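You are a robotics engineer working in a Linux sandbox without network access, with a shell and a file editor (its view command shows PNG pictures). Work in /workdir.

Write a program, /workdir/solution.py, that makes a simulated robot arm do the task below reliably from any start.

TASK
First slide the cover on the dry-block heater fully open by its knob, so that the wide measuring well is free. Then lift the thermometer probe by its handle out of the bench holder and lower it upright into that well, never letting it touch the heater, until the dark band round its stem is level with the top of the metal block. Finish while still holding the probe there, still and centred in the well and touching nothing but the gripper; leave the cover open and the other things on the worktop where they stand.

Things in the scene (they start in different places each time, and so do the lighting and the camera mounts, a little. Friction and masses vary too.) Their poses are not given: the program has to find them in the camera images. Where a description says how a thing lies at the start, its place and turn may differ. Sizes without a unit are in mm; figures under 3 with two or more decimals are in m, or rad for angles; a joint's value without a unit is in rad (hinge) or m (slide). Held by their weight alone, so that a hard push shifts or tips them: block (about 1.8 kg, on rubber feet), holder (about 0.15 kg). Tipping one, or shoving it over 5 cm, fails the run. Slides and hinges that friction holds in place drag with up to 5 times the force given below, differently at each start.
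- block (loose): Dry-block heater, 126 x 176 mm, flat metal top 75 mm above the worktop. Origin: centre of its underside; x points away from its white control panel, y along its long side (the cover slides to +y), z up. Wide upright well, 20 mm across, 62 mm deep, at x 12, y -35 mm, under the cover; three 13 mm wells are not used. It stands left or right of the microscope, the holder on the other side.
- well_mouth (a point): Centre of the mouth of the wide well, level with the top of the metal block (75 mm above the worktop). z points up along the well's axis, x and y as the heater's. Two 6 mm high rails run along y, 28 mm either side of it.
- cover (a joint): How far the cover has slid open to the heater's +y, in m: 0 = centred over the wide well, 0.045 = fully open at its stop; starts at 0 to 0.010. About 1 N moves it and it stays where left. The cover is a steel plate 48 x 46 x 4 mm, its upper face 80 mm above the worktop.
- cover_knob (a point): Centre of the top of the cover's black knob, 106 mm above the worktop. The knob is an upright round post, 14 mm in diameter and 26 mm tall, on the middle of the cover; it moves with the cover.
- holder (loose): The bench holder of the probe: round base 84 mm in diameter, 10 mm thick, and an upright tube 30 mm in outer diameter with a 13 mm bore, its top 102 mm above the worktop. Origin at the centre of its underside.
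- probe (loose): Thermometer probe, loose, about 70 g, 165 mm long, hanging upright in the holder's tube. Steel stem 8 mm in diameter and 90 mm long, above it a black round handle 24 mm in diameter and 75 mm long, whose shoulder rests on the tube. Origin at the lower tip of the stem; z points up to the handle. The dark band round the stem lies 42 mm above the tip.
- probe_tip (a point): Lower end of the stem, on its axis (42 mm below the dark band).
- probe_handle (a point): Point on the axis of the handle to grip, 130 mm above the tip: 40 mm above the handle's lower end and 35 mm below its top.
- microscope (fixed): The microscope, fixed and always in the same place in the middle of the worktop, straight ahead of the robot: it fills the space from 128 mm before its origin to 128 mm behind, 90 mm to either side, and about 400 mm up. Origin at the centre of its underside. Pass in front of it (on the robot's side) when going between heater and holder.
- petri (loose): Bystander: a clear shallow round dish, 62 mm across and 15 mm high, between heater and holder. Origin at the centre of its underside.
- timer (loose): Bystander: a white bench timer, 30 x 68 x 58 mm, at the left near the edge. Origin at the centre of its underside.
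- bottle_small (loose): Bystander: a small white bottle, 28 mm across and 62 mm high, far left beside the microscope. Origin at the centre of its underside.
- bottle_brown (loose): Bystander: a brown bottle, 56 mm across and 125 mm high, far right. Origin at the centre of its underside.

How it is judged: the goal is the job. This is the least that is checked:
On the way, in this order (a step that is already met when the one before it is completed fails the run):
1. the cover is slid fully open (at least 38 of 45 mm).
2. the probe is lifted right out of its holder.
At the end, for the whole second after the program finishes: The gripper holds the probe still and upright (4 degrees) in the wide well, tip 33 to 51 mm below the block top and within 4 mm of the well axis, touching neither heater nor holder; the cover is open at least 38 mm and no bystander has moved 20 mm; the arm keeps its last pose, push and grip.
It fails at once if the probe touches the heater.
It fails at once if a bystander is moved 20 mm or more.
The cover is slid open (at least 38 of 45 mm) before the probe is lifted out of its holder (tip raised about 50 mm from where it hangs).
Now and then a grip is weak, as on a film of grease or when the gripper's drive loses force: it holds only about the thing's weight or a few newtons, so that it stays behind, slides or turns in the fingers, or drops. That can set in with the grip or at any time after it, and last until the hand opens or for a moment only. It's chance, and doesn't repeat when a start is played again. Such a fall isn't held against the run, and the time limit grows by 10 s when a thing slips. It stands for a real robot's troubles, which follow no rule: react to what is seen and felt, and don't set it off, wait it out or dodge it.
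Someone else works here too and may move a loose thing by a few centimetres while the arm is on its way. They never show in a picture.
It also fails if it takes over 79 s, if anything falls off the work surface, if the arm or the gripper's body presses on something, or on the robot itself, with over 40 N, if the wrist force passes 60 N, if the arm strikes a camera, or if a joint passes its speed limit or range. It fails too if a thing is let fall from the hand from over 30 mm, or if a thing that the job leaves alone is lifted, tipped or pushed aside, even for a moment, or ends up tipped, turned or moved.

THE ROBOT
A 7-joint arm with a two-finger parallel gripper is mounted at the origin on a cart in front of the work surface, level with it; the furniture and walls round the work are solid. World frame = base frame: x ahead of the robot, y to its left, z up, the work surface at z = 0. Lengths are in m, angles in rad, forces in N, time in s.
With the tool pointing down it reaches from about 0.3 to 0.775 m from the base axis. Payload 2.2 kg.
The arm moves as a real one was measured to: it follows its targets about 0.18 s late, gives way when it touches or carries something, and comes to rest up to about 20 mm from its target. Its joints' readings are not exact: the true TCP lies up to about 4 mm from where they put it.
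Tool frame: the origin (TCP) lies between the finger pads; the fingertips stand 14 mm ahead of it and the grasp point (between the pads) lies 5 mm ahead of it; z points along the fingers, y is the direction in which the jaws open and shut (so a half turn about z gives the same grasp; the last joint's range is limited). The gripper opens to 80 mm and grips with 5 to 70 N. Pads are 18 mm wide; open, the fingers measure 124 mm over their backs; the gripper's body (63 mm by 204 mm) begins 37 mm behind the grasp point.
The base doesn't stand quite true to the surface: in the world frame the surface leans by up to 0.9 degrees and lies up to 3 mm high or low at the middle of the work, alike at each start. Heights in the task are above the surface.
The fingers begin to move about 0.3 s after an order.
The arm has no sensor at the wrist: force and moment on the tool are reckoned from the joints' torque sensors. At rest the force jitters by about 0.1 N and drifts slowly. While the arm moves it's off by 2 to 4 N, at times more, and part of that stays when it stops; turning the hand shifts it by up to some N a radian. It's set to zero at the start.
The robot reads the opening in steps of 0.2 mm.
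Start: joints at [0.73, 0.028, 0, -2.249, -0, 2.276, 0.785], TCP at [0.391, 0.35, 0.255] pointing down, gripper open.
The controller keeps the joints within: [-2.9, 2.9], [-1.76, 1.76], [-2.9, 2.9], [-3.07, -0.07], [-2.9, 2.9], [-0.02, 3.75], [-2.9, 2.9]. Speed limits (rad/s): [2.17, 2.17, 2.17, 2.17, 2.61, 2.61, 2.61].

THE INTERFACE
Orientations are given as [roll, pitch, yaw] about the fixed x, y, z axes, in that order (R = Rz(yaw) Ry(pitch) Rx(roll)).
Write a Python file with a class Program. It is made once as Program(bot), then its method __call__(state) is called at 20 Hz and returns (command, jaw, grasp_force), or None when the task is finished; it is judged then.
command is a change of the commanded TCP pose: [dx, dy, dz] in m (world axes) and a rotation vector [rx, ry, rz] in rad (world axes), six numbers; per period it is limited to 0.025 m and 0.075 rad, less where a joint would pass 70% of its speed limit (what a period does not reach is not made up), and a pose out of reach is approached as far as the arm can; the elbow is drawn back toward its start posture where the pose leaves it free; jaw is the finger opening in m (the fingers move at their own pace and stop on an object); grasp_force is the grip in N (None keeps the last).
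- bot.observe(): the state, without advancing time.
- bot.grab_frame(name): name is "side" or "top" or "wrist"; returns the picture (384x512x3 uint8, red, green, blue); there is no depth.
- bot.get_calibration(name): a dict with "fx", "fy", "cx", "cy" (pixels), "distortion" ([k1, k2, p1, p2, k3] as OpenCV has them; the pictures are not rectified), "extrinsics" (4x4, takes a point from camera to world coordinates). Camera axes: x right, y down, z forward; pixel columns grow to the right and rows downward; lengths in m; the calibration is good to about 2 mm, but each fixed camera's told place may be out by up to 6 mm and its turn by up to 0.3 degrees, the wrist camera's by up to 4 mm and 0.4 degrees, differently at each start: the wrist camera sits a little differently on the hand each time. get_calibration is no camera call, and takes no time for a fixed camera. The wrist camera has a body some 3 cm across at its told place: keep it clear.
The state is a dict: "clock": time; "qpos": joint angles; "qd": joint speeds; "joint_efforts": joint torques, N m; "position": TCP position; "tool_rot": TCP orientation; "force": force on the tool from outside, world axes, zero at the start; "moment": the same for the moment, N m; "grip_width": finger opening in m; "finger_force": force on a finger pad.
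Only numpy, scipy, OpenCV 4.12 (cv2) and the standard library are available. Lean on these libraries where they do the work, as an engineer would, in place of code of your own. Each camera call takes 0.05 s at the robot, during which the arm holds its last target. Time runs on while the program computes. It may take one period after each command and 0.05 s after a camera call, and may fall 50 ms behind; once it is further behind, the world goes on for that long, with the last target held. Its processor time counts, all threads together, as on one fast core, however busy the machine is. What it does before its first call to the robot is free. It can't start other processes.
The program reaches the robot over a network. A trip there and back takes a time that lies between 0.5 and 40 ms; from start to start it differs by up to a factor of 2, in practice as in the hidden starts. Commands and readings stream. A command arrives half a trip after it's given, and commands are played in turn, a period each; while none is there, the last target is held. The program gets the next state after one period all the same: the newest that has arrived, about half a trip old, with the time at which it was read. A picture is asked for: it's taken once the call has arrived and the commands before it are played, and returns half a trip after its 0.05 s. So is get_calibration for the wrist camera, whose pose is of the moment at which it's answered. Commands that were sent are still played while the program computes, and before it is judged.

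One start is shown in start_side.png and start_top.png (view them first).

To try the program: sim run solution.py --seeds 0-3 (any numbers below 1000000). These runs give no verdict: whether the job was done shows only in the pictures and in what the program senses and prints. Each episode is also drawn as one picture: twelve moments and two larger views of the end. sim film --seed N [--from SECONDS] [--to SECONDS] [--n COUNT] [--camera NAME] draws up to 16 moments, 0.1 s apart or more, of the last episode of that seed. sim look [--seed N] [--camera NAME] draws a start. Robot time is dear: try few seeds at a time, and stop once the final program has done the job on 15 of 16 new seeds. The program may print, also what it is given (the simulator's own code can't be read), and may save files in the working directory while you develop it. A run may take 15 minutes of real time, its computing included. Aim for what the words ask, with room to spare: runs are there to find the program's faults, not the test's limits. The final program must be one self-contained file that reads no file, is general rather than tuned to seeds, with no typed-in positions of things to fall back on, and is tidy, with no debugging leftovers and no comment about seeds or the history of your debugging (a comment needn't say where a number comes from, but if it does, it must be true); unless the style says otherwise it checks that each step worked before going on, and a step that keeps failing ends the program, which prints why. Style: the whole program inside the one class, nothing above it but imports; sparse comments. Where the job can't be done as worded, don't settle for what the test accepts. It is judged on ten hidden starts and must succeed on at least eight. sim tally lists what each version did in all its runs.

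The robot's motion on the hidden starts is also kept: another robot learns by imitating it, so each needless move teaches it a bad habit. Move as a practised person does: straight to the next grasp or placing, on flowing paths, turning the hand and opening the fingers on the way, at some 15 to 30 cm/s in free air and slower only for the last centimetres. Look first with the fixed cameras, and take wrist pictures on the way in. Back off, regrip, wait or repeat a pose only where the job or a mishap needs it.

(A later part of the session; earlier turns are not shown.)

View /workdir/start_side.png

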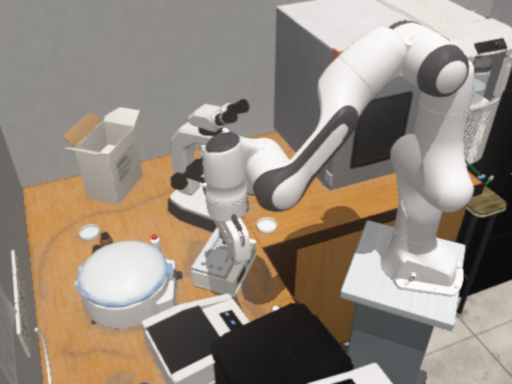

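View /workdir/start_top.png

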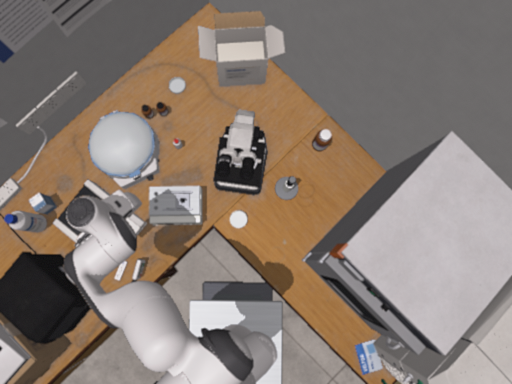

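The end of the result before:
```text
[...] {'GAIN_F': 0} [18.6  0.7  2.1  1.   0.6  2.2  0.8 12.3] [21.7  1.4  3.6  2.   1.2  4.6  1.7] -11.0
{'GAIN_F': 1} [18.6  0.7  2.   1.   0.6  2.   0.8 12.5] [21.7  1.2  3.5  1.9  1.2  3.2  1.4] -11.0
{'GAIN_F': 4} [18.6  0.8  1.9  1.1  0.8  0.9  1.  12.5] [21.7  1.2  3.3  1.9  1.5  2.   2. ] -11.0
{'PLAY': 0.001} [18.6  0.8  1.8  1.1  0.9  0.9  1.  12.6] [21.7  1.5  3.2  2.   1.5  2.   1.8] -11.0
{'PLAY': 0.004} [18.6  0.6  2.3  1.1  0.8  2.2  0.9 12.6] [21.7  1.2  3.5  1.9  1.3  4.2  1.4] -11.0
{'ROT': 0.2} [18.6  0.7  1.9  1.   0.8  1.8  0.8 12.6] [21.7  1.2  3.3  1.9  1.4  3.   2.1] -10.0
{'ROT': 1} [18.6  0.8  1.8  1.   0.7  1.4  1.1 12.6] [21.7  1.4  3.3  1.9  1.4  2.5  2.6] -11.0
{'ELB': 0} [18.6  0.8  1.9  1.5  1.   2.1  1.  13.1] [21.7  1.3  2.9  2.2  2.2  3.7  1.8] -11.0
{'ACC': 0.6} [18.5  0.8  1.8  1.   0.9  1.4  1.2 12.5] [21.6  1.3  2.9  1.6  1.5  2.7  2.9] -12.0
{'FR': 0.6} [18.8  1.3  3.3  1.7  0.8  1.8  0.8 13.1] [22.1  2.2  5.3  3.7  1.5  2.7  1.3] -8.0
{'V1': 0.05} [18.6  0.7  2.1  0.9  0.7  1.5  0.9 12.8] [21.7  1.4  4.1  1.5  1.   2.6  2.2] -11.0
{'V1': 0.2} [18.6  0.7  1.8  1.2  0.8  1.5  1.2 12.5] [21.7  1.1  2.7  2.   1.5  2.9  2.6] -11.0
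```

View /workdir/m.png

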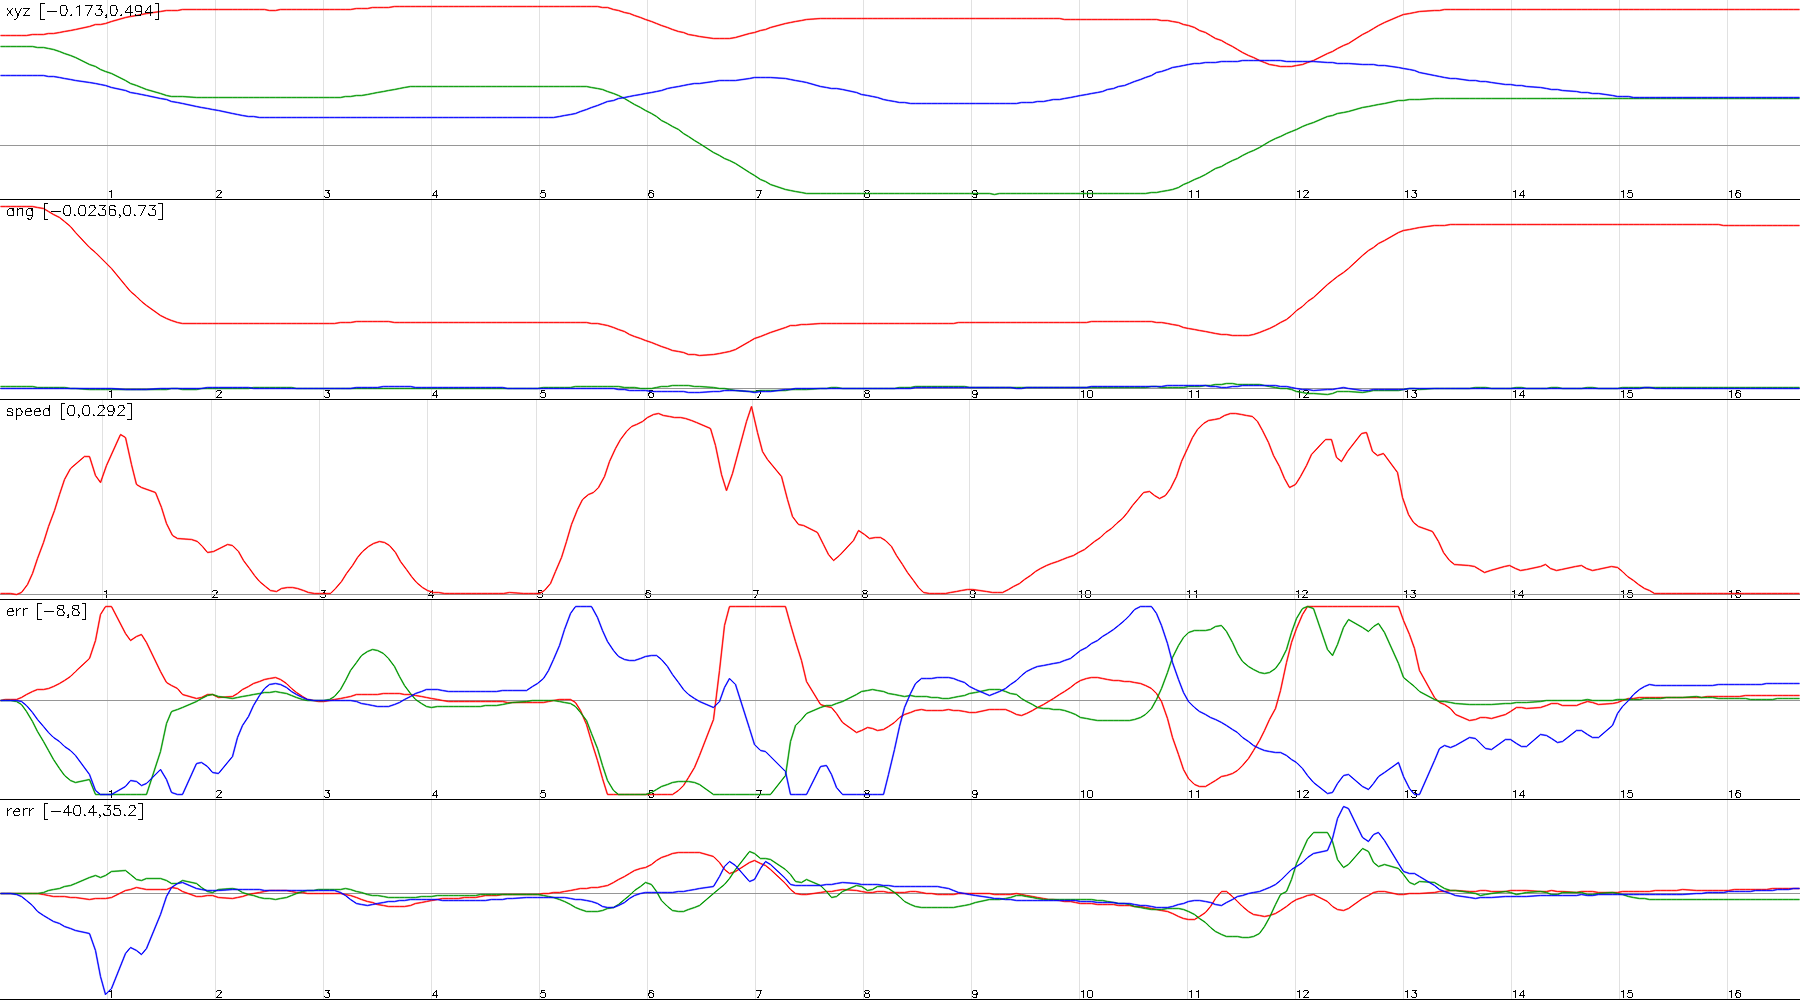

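```bash
cd /workdir; sed -i 's/LAG = 0.13/LAG = 0.16/; s/SMOOTH = 11/SMOOTH = 10/; s/0.2, 1.5, 2.0/0.2, 1.0, 3.0/; s/PLAY = 0.002/PLAY = 0.0015/; s/0.5, 1, 1, 0.9/0.7, 1, 0.9, 1/' head.part
cat > dev.part <<'E'


import pickle, time, os
Base = Program
class Program(Base):
    def __init__(s, bot):
        super().__init__(bot); s.L=[]; s.V=[]; s.F=[]; s.name='d/r_%d.pkl'%(time.time_ns()%10**13); s.f=open(s.name,'wb'); print('LOG',s.name)
        g=bot.grab_frame
    def put(s,*a):
        pickle.dump(a,s.f); s.f.flush()
    def __call__(s, st):
        t=time.process_time(); r=super().__call__(st)
        s.put('s',st,r,s.now,s.aim,s.eased,s.commanded[0],s.commanded[1].as_matrix(),s.heater,s.holder,s.held,time.process_time()-t)
        return r
    def view_of(s,image,lens):
        v=Base.view_of(image,lens); v.id=len(s.V); s.V.append(0); s.put('v',image,lens); return v
    def look(s):
        v=super().look(); s.put('l',v.id,v.pose,s.mount.copy(),s.state,s.heater,s.holder,s.held,s.well_shows); return v
    def refine(s,view,outline,*a,**k):
        f=super().refine(view,outline,*a,**k); s.put('f',view.id,s.now,outline.__name__,vars(f),view.pose.copy(),s.well_shows); return f
E
cat > mk.sh <<'E'
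cat head.part task.part move.part plan.part look.part vis.part > solution.py; cat solution.py dev.part > dev.py
E
cat > go.sh <<'E'
cat solution.py dev.part > dev.py; sim run ${2:-dev.py} --seeds $1 > out.txt; grep -v -e 'LOG d' -e '^  printed:' out.txt | sed 's/(forces smoothed.*limit)//'
python3 - <<'P'
import re,os
for m in re.finditer(r'seed (\d+): .*?LOG (\S+)',open('out.txt').read(),re.S): os.replace(m[2],f'd/s{m[1]}.pkl')
P
E
cat > an.py <<'E'
from u import *
import sys,solution
from numpy.linalg import norm
from types import SimpleNamespace as NS
v=solution.Program(None)
def load(seed):
    R={k:[] for k in 'svlf'}
    with open(f'd/s{seed}.pkl','rb') as f:
        while True:
            try:a=pickle.load(f)
            except Exception:break
            R[a[0]].append(a[1:])
    return R
def draw(view,rows,m=None,s=2,box=None,txt='',im=None):
    if im is None: im=cv2.resize((255*(view.image[...,::-1]/255)**.7).astype('u1'),None,fx=s,fy=s,interpolation=cv2.INTER_CUBIC)
    px=(v.project(view,rows[:,:3])+.5)*s
    for i,p in enumerate(px):cv2.circle(im,(int(p[0]),int(p[1])),1,(0,255,0) if m is None or m[i] else (0,0,255),-1)
    if box: im=cv2.getRectSubPix(im,box,tuple(map(float,np.clip((px.min(0)+px.max(0))//2,np.array(box)/2,np.array([512,384])*s-np.array(box)/2))))
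    return cv2.putText(im,txt,(2,14),0,.5,(0,255,255))
def mont(I,n,fn='m.png'):
    I=I+[I[0]*0]*(-len(I)%n);cv2.imwrite(fn,np.vstack([np.hstack(I[i:i+n]) for i in range(0,len(I),n)]))
def fits(R,t0=0,t1=99):
    for i,t,n,f,T,ws in R['f']:
        if t0<=t<=t1:print(i,'%.2f'%t,n[:6],' '.join('%.1f'%x for x in f['pose']*1e3),'| %.2f'%f['share'],f['visible'].sum())
def frame(R,i,s=1):
    im,lens=R['v'][i];w=v.view_of(im,lens);out=draw(w,np.zeros((0,10)),s=s,txt=str(i))
    for j,t,n,f,T,ws in R['f']:
        if j==i and n[:3]!='pad':
            w.pose=T;v.well_shows=ws;out=draw(w,getattr(v,n)(f['pose'],T[:3,3]),f['matched'],s,im=out,txt='     t=%.1f'%t)
    return out
def curves(R,fn='m2.png'):
    S=R['s'];t=np.array([s[0]['clock'] for s in S]);g=lambda k:np.array([s[0][k] for s in S]);E=[];tn=[s[2] for s in S];ea=np.array([s[4] for s in S])
    for s in S:
        v.readings.clear();v.note(s[0]);v.held=s[9];E.append(v.error_from(np.array([np.interp(v.now-.16,tn,c) for c in ea.T])))
    E=np.array(E)*1e3;P=g('position')
    plot([('xyz',t,P.T),('speed',t[1:],[norm(np.diff(P,axis=0),axis=1)/np.maximum(np.diff(t),1e-3)]),('err',t,np.clip(E[:,:3].T,-8,8)),('rerr',t,E[:,3:].T),('force',t,g('force').T),('w,ff',t,[g('grip_width')*1e3,g('finger_force')]),('cpu',t,[[min(s[-1],.15) for s in S]])],fn,h=170)
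E
sh mk.sh; sh go.sh 0,16; python3 -c "
from an import *
for s in (16,0):R=load(s);fits(R)
curves(R);n=len(R['v']);mont([frame(R,i) for i in np.linspace(3,n-1,16).astype(int)],4)"
```

View /workdir/m.png

View /workdir/m2.png

```text
seed 0: ran (18.65 s, 0.47 s of it while the program computed)
  peaks : {'wrist_N': 4.04, 'joint_speed': 0.42}
seed 16: ran (14.04 s, 0.43 s of it while the program computed)
  peaks : {'wrist_N': 1.85, 'joint_speed': 0.52}; upsets: ['block was moved 20 mm at 3.1 s']
    Stopped at 12.6 s: could not line up
seed 0 drawn, picture: /workdir/pics/film_5_0.png
seed 16 drawn, picture: /workdir/pics/film_5_16.png
2 run
0 0.11 pad_ou -3.5 -0.9 -2.5 | 0.86 64
1 0.11 heater 584.3 -307.6 75.0 -98.7 7.0 -0.0 -0.0 | 0.90 84
1 0.11 holder 501.7 243.5 -0.2 -0.0 -0.0 | 0.97 80
2 3.31 heater 583.1 -314.2 75.7 -84.6 6.4 -0.1 0.0 | 0.18 31
3 3.65 heater 585.1 -314.3 75.2 -81.7 7.6 0.2 -0.1 | 0.32 78
4 3.98 heater 581.9 -311.4 73.7 -120.7 7.0 1.2 0.4 | 0.40 83
5 4.32 heater 583.2 -310.3 73.7 -119.2 4.1 2.2 0.7 | 0.41 80
6 4.66 heater 583.6 -310.2 73.6 -117.7 6.4 1.1 0.2 | 0.40 77
7 4.99 heater 584.0 -310.1 73.7 -114.5 8.9 0.2 0.6 | 0.38 76
8 5.33 heater 583.6 -310.2 73.6 -117.6 5.5 1.3 0.4 | 0.38 77
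9 5.67 heater 584.1 -310.3 73.7 -114.1 4.6 1.5 0.6 | 0.38 77
10 6.00 heater 584.0 -310.2 73.6 -114.2 4.8 0.9 0.6 | 0.39 77
11 6.33 heater 583.7 -310.2 73.5 -117.4 6.7 1.3 0.8 | 0.42 77
12 6.67 heater 583.8 -310.1 73.5 -116.8 6.7 1.0 0.5 | 0.42 77
13 7.01 heater 583.9 -310.1 73.6 -116.1 7.1 1.1 0.6 | 0.40 77
14 7.34 heater 583.9 -310.1 73.6 -117.0 6.9 1.1 0.5 | 0.42 77
15 7.68 heater 584.0 -310.2 73.6 -115.9 5.2 1.6 0.7 | 0.40 77
16 8.02 heater 584.3 -310.3 73.5 -112.8 5.4 1.8 1.3 | 0.43 77
17 8.35 heater 585.1 -310.5 73.6 -105.9 5.5 1.6 1.0 | 0.40 78
18 8.69 heater 583.7 -310.1 73.6 -119.0 5.0 2.3 1.0 | 0.42 78
19 9.03 heater 585.2 -310.5 73.7 -105.8 5.7 1.8 1.0 | 0.38 78
20 9.36 heater 585.2 -310.4 73.6 -105.4 5.8 1.4 0.8 | 0.34 77
21 9.70 heater 584.0 -310.1 73.5 -116.7 5.4 1.3 0.5 | 0.39 77
22 10.03 heater 585.1 -310.4 73.6 -105.7 5.3 1.4 1.0 | 0.36 77
23 10.37 heater 584.9 -310.3 73.6 -108.4 5.4 1.5 0.7 | 0.38 77
24 10.71 heater 584.8 -310.3 73.5 -109.1 5.2 1.3 0.8 | 0.38 77
25 11.04 heater 585.0 -310.3 73.6 -107.7 5.3 1.7 1.2 | 0.36 77
26 11.38 heater 585.0 -310.3 73.6 -107.7 5.4 1.6 1.0 | 0.36 77
27 11.72 heater 584.6 -310.3 73.6 -111.8 5.3 1.8 1.1 | 0.40 77
28 12.05 heater 583.9 -310.1 73.5 -118.3 5.1 1.8 1.0 | 0.42 77
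29 12.39 heater 584.6 -310.3 73.6 -111.0 5.3 2.0 1.2 | 0.39 77
30 12.72 heater 584.1 -310.2 73.5 -115.6 5.5 1.9 0.6 | 0.44 77
0 0.09 pad_ou -3.7 1.2 -1.6 | 0.78 64
1 0.09 heater 481.5 163.9 75.2 -303.3 0.8 0.0 -0.0 | 0.93 84
1 0.09 holder 446.9 -173.0 0.0 0.2 -0.1 | 0.85 80
2 1.43 heater 477.8 155.9 77.2 -321.5 0.6 0.0 -2.6 | 0.76 84
3 1.77 heater 477.4 157.4 76.4 -341.2 1.9 0.3 -0.6 | 0.65 84
4 2.09 heater 478.0 161.0 75.3 -328.4 1.3 -0.3 -0.7 | 0.69 83
5 2.42 heater 478.3 161.7 74.5 -328.1 1.0 0.6 -0.2 | 0.59 81
6 2.76 heater 478.1 162.2 74.5 -325.5 1.0 -0.8 -0.5 | 0.59 74
7 5.59 heater 478.5 161.6 76.5 -315.1 43.1 1.7 -1.7 | 0.51 71
8 7.32 holder 440.9 -178.1 0.9 0.1 -0.8 | 0.98 51
9 7.64 holder 441.4 -180.2 -0.9 0.4 -0.4 | 1.00 80
10 7.97 holder 442.4 -180.5 -4.0 0.4 0.9 | 0.96 80
11 8.31 holder 442.7 -177.9 -2.9 0.3 0.9 | 0.89 80
12 8.64 holder 443.1 -176.9 -2.8 0.2 0.8 | 0.88 80
13 9.82 probe_ -0.6 -0.1 136.0 -2.9 2.3 | 0.50 52
14 12.50 probe_ -1.4 -0.0 135.4 30.3 4.3 | 0.84 51
14 12.50 heater 483.4 155.3 73.4 -331.6 40.5 -0.5 -0.0 | 0.62 51
15 12.83 probe_ -1.3 0.2 135.3 28.7 8.3 | 0.65 51
15 12.83 heater 482.9 156.3 72.5 -340.7 40.4 -2.3 -2.0 | 0.82 115
16 13.17 probe_ -1.0 0.1 135.3 17.5 6.7 | 0.88 51
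16 13.17 heater 480.7 157.8 74.2 -337.4 41.0 -1.4 -1.0 | 0.77 120
17 13.49 probe_ -0.4 0.1 135.9 -11.9 9.1 | 0.96 52
17 13.49 heater 479.4 159.1 74.8 -335.2 40.8 -1.7 -0.7 | 0.72 112
18 13.82 probe_ -0.0 0.3 135.6 -14.3 10.0 | 1.00 52
18 13.82 heater 479.5 159.9 75.1 -331.3 40.7 -1.3 -0.7 | 0.70 111
19 14.15 probe_ 0.0 0.3 135.4 -14.2 9.9 | 1.00 52
19 14.15 heater 479.5 160.1 75.1 -330.9 40.8 -1.3 -1.0 | 0.72 111
20 14.48 probe_ 0.1 0.3 135.3 -14.3 9.8 | 1.00 52
20 14.48 heater 479.3 160.3 74.5 -332.1 40.8 -1.4 -1.3 | 0.73 111
21 14.82 probe_ 0.2 0.3 135.2 -14.7 10.1 | 0.98 52
21 14.82 heater 479.2 160.6 74.6 -329.1 40.7 -1.1 -1.1 | 0.73 111
22 15.14 probe_ 0.3 0.3 135.2 -17.8 10.4 | 0.96 52
22 15.14 heater 479.0 161.1 75.0 -328.3 40.7 -0.8 -0.8 | 0.72 105
23 15.47 probe_ 0.2 0.3 135.3 -18.8 10.3 | 0.81 52
23 15.47 heater 478.8 161.4 74.8 -330.0 40.8 -0.9 -1.3 | 0.68 105
24 16.26 probe_ 0.3 0.3 135.2 -18.6 11.3 | 0.63 52
24 16.26 heater 478.6 161.6 75.3 -330.8 40.8 -0.5 -0.8 | 0.64 103
25 17.34 probe_ 0.3 0.3 135.2 -18.5 10.8 | 0.63 52
25 17.34 heater 478.6 161.6 75.3 -331.1 40.8 0.4 -1.0 | 0.68 104
```

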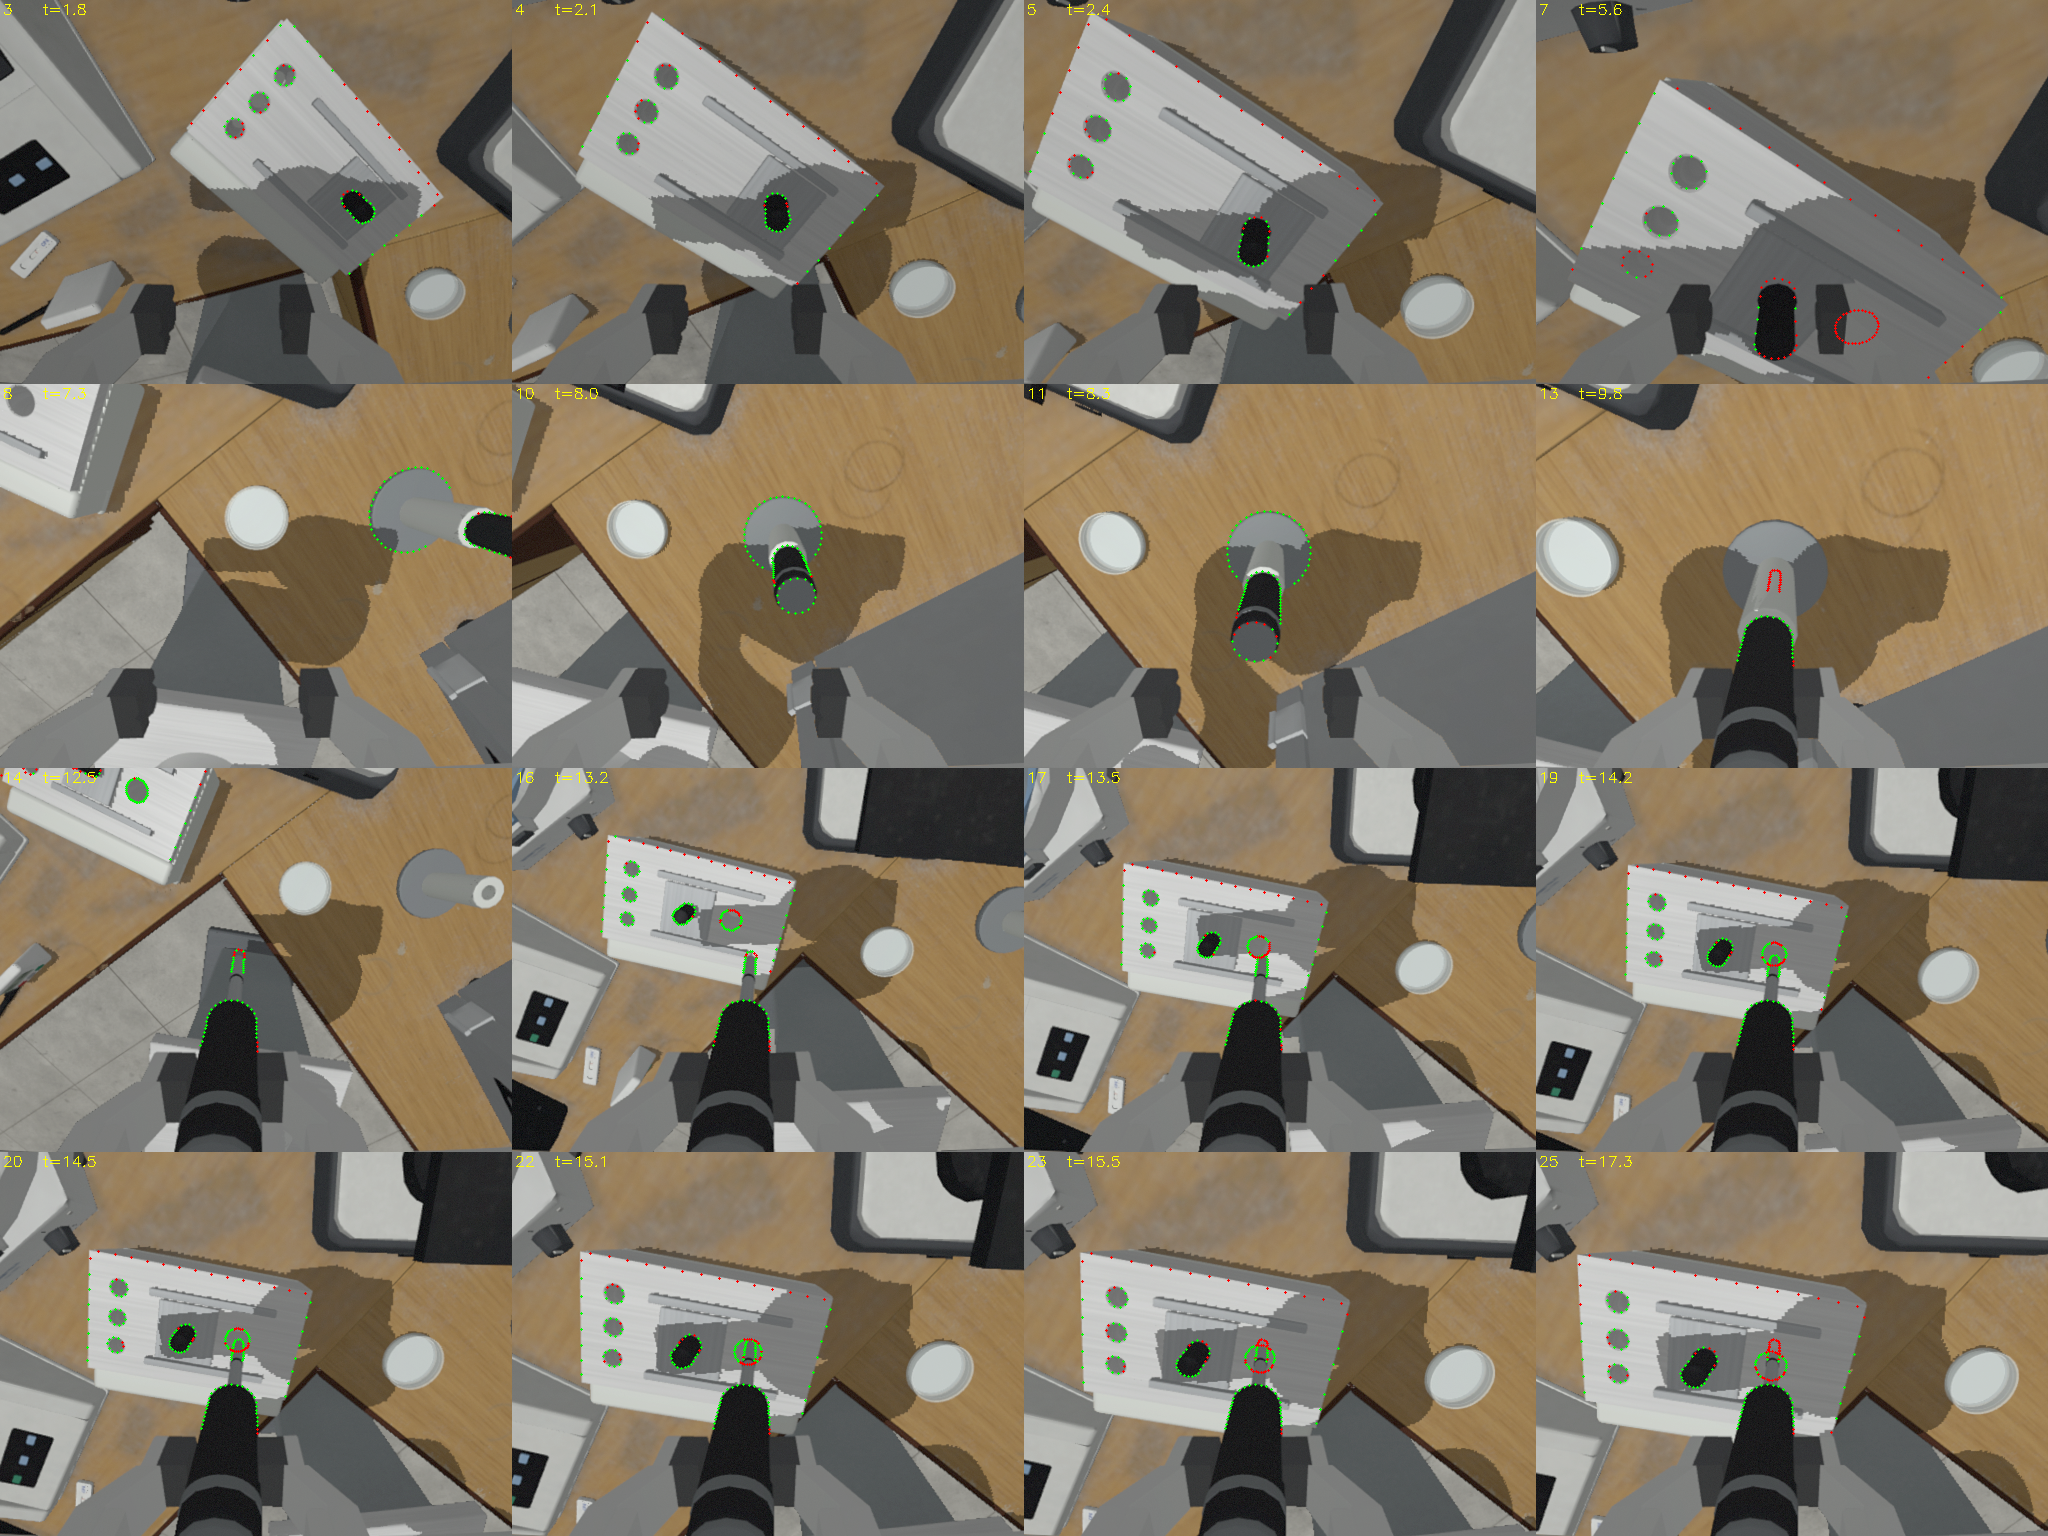

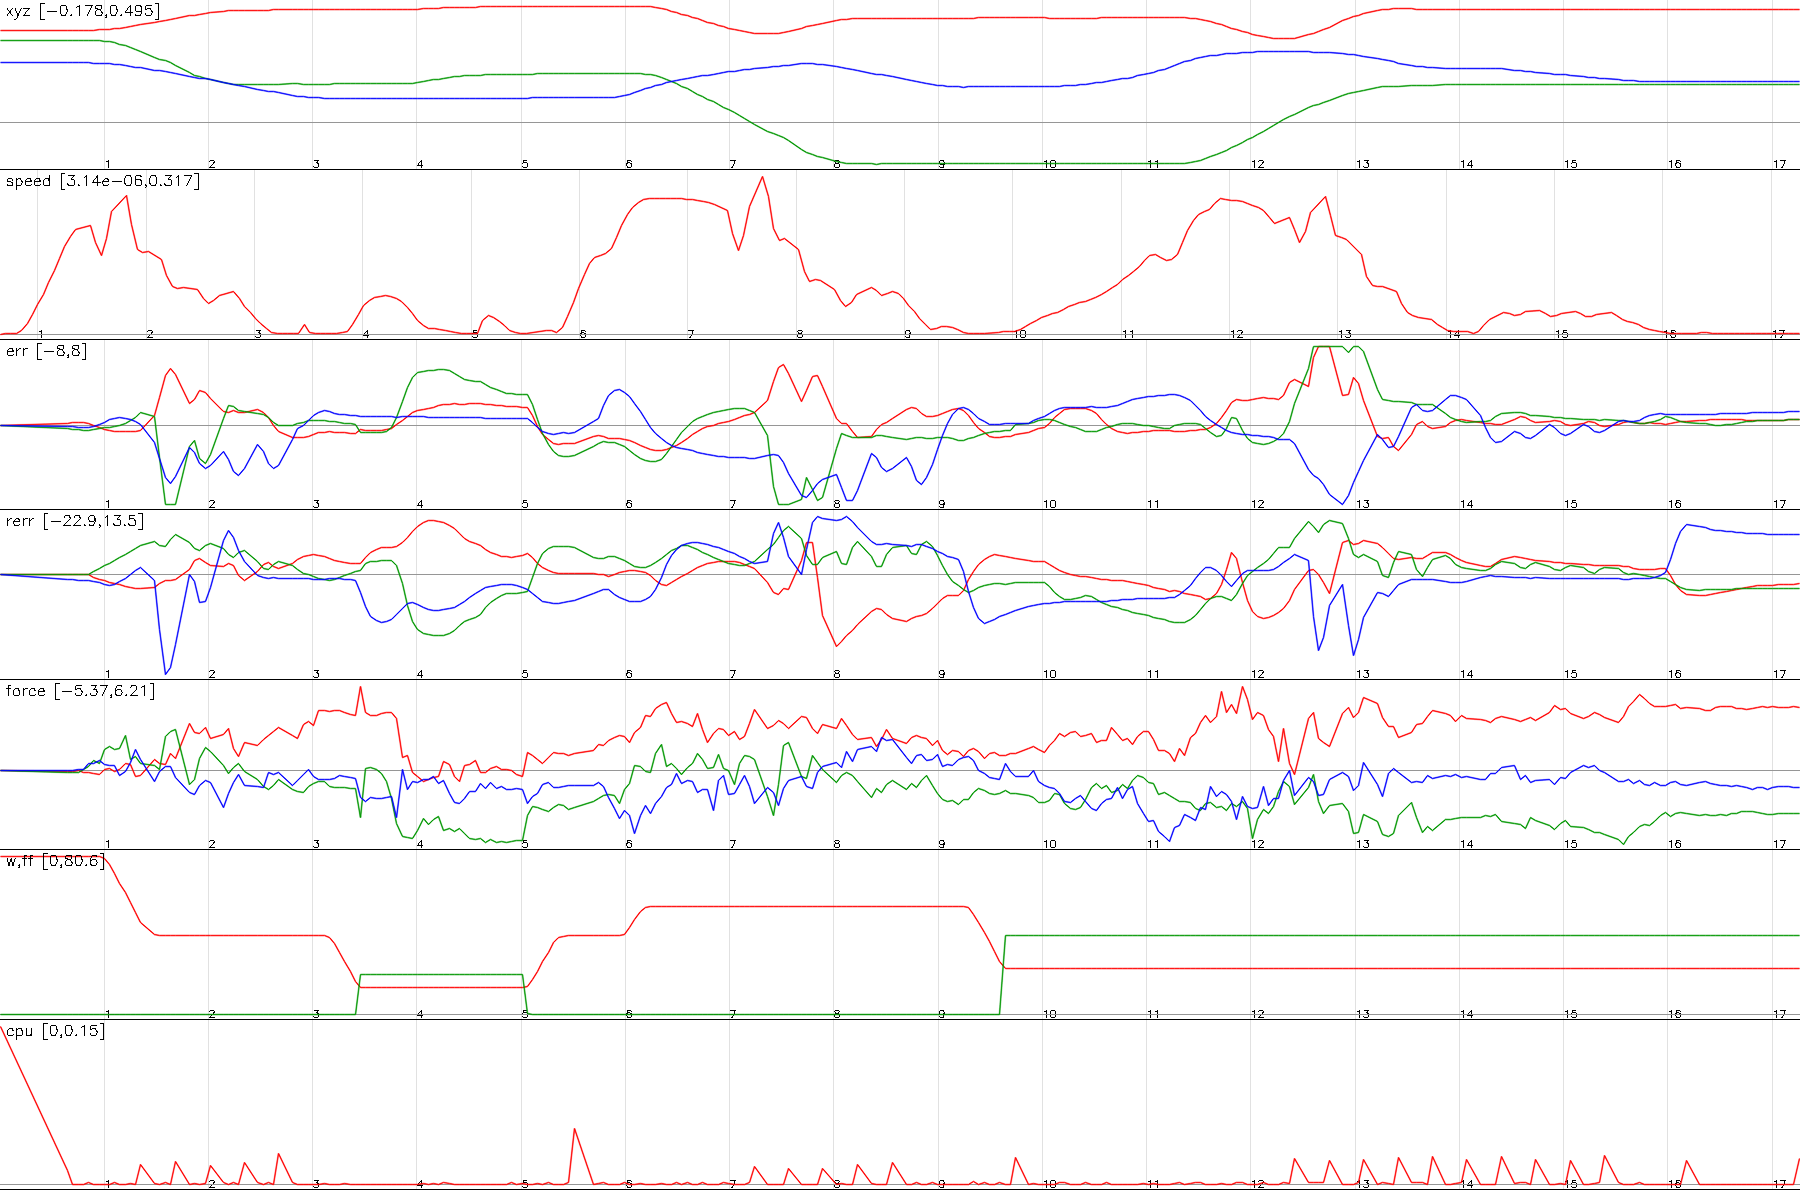

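```bash
cd /workdir; python3 -c "
from an import *
R=load(0);mont([cv2.resize((255*(R['v'][i][0][155:265,195:285,::-1]/255)**.7).astype('u1'),None,fx=5.5,fy=5.5,interpolation=cv2.INTER_CUBIC) for i in(14,15,16,17,19,21,23,25)],4)"
cat > bun.py <<'E'
from vt import *
import an
from scipy.interpolate import CubicHermiteSpline
R=an.load(0)
def spl(sts):
    S={s['clock']:s for s in sts};ts=sorted(S);return CubicHermiteSpline(ts,[S[t]['qpos'] for t in ts],[S[t]['qd'] for t in ts])
sp=spl([s[0] for s in R['s']]+[l[3] for l in R['l']]);M=R['l'][-1][2]
log,pics=pickle.load(open('d/ex1.pkl','rb'));sp1=spl([l[0] for l in log]+[p[3] for p in pics])
A={l[0]:(mk(R['v'][l[0]][0],cw),sp(l[3]['clock']-.05)) for l in R['l']};B=[(mk(p[0],cw),sp1(p[3]['clock']-.05)) for p in pics]
for w,q in list(A.values())+B:w.clear[280:]=0
def view(a,x):
    w,q=a;p,Rr,_=fk(q+x[36:43]);T=np.eye(4);T[:3,:3]=Rr;T[:3,3]=p;m=M.copy();m[:3,:3]=m[:3,:3]@Ro.from_rotvec(x[20:23]).as_matrix();m[:3,3]+=x[33:36]
    return SimpleNamespace(image=w.image,clear=w.clear,pose=T@m,lens=dict(fx=cw['fx']*(1+x[23]),fy=cw['fy']*(1+x[23]),cx=cw['cx']+x[30]*1e3,cy=cw['cy']+x[31]*1e3,distortion=cw['distortion']+x[32]))
def hf(a,op=0):
    def fn(x):
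        u=view(a,x);pose=x[:7];rot=v.heater_axes(pose);side,half,pitch,row,rw,rk,lo,hi=x[7:15];near,far=.035-half,.035+half
        parts=[v.post((u.pose[:3,3]-pose[:3])@rot,[0,x[29] if op else pose[4]],rk,lo,hi,0,4,6,10),v.line([side,near,0],[side,far,0],[1,0,0],1,14),v.arc([x[44],x[45],0],x[43],0,24*op),
          v.line([-side,near,0],[side,near,0],[0,-1,0],1,8),v.line([-side,far,0],[side,far,0],[0,1,0],1,8)]+[v.arc([a+x[46],row,0],rw,0,10) for a in(-pitch,0,pitch)]
        return u,v.placed(parts,pose[:3],rot)
    return fn
def of(a):
    def fn(x):
        u=view(a,x);pose=x[15:20];eye=u.pose[:3,3]-pose[:3];r,lo,rc,hc=x[24:28]
        return u,v.placed([v.post(eye,pose[3:],r,lo,.16,0,12,8),v.arc([*pose[3:],hc],rc,3,16),v.arc([0,0,.005],x[28],2,32,np.arctan2(eye[1],eye[0]),2.4)],pose[:3],Ro.from_euler('xy',x[5:7]).as_matrix())
    return fn
it=[hf(B[i]) for i in(0,4,6,8,13,19,20)]+[of(B[i]) for i in(22,25,29,34)]+[hf(A[i]) for i in(3,4,6)]+[hf(A[i],1) for i in(7,15,16,17,19,25)]+[of(A[i]) for i in(8,10,12)]
x=[.479,.160,.075,-.325,.001,0,0, .049,.086,.024,.098,.0067,.007,.005,.031, .442,-.179,-.002,0,0, 0,0,0,0, .0118,.106,.0106,.177,.042, .041, 0,0,0, 0,0,0]+[0]*7+[.01,0,0,0]
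for nm,si,sj in(('intr',.01,1e-6),('joints',1e-6,.01),('both',.01,.01)):
    s=[.01]*3+[.05,.005,.01,.01]+[.003]*8+[.01]*3+[.001]*2+[.01]*3+[si]+[.002]*5+[.003]+[si]*3+[.001]*3+[sj]*7+[.001]*4
    y=bundle(it,x,s,(7,6,5,4,3,3,2,2))*1e3;print(nm,y[:7],y[7:15],y[15:20],'camrot',y[20:23],'f,cx,cy,k',y[[23,30,31,32]],y[24:30],'t',y[33:36],'dq',y[36:43],y[43:],sep='\n ')
E
python3 bun.py
```

View /workdir/m.png

```text
median resid 0.5099305374249407 inl 0.6960431654676259
intr
 [ 478.8703  160.508    76.5349 -292.7636    0.3469    6.7922   13.2349]
 [50.0064 85.4468 23.9451 97.3216  6.7298  7.0917  3.8942 28.0993]
 [ 441.5018 -176.322     1.1592    1.2587   -0.6273]
 camrot
 [ -4.5558  -2.9101 -30.7427]
 f,cx,cy,k
 [ 1.9804  3.9803 -1.3864  4.6021]
 [ 11.6645 104.5055  10.729  175.7278  42.1242  40.6166]
 t
 [2.1776 3.4466 0.6857]
 dq
 [-0.  0. -0. -0.  0. -0. -0.]
 [10.1512  0.5203  0.1158  1.8663]
median resid 0.3858267591224064 inl 0.8214285714285714
joints
 [ 476.008   161.3718   78.7745 -293.6332    0.5631   -0.538     4.0197]
 [49.6361 85.1945 23.9678 96.9715  6.6575  7.0572  4.3667 28.498 ]
 [ 441.3351 -174.5948    0.8627    0.1186   -0.3362]
 camrot
 [ -2.4763  11.7612 -13.9149]
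 f,cx,cy,k
 [0. 0. 0. 0.]
 [ 11.7044 105.388   10.6316 176.4346  42.2603  40.6292]
 t
 [-0.4681 -2.0593  0.315 ]
 dq
 [ -5.2338  -7.0123   1.5421  -5.0706  26.877   -2.2687 -32.1705]
 [10.063   0.3268  0.1527  1.651 ]
median resid 0.35231857234356034 inl 0.8487149532710281
both
 [ 475.7094  159.8362   74.4749 -296.7453    0.5172   -1.641     7.107 ]
 [49.6429 84.8999 23.8868 96.8071  6.6142  7.0496  4.3296 28.5339]
 [ 439.7723 -175.4014   -4.4663    0.1361   -0.7599]
 camrot
 [ -4.3295  16.0913 -12.9853]
 f,cx,cy,k
 [12.2801  1.8677  2.1525  2.3382]
 [ 11.7381 106.0703  10.5649 178.0107  42.2373  40.8152]
 t
 [-0.5927 -1.7748  0.1916]
 dq
 [ -3.8351  -2.5845  -2.1882  -3.791   25.4493  -3.3042 -30.4936]
 [10.0619  0.306   0.463   1.7546]
```

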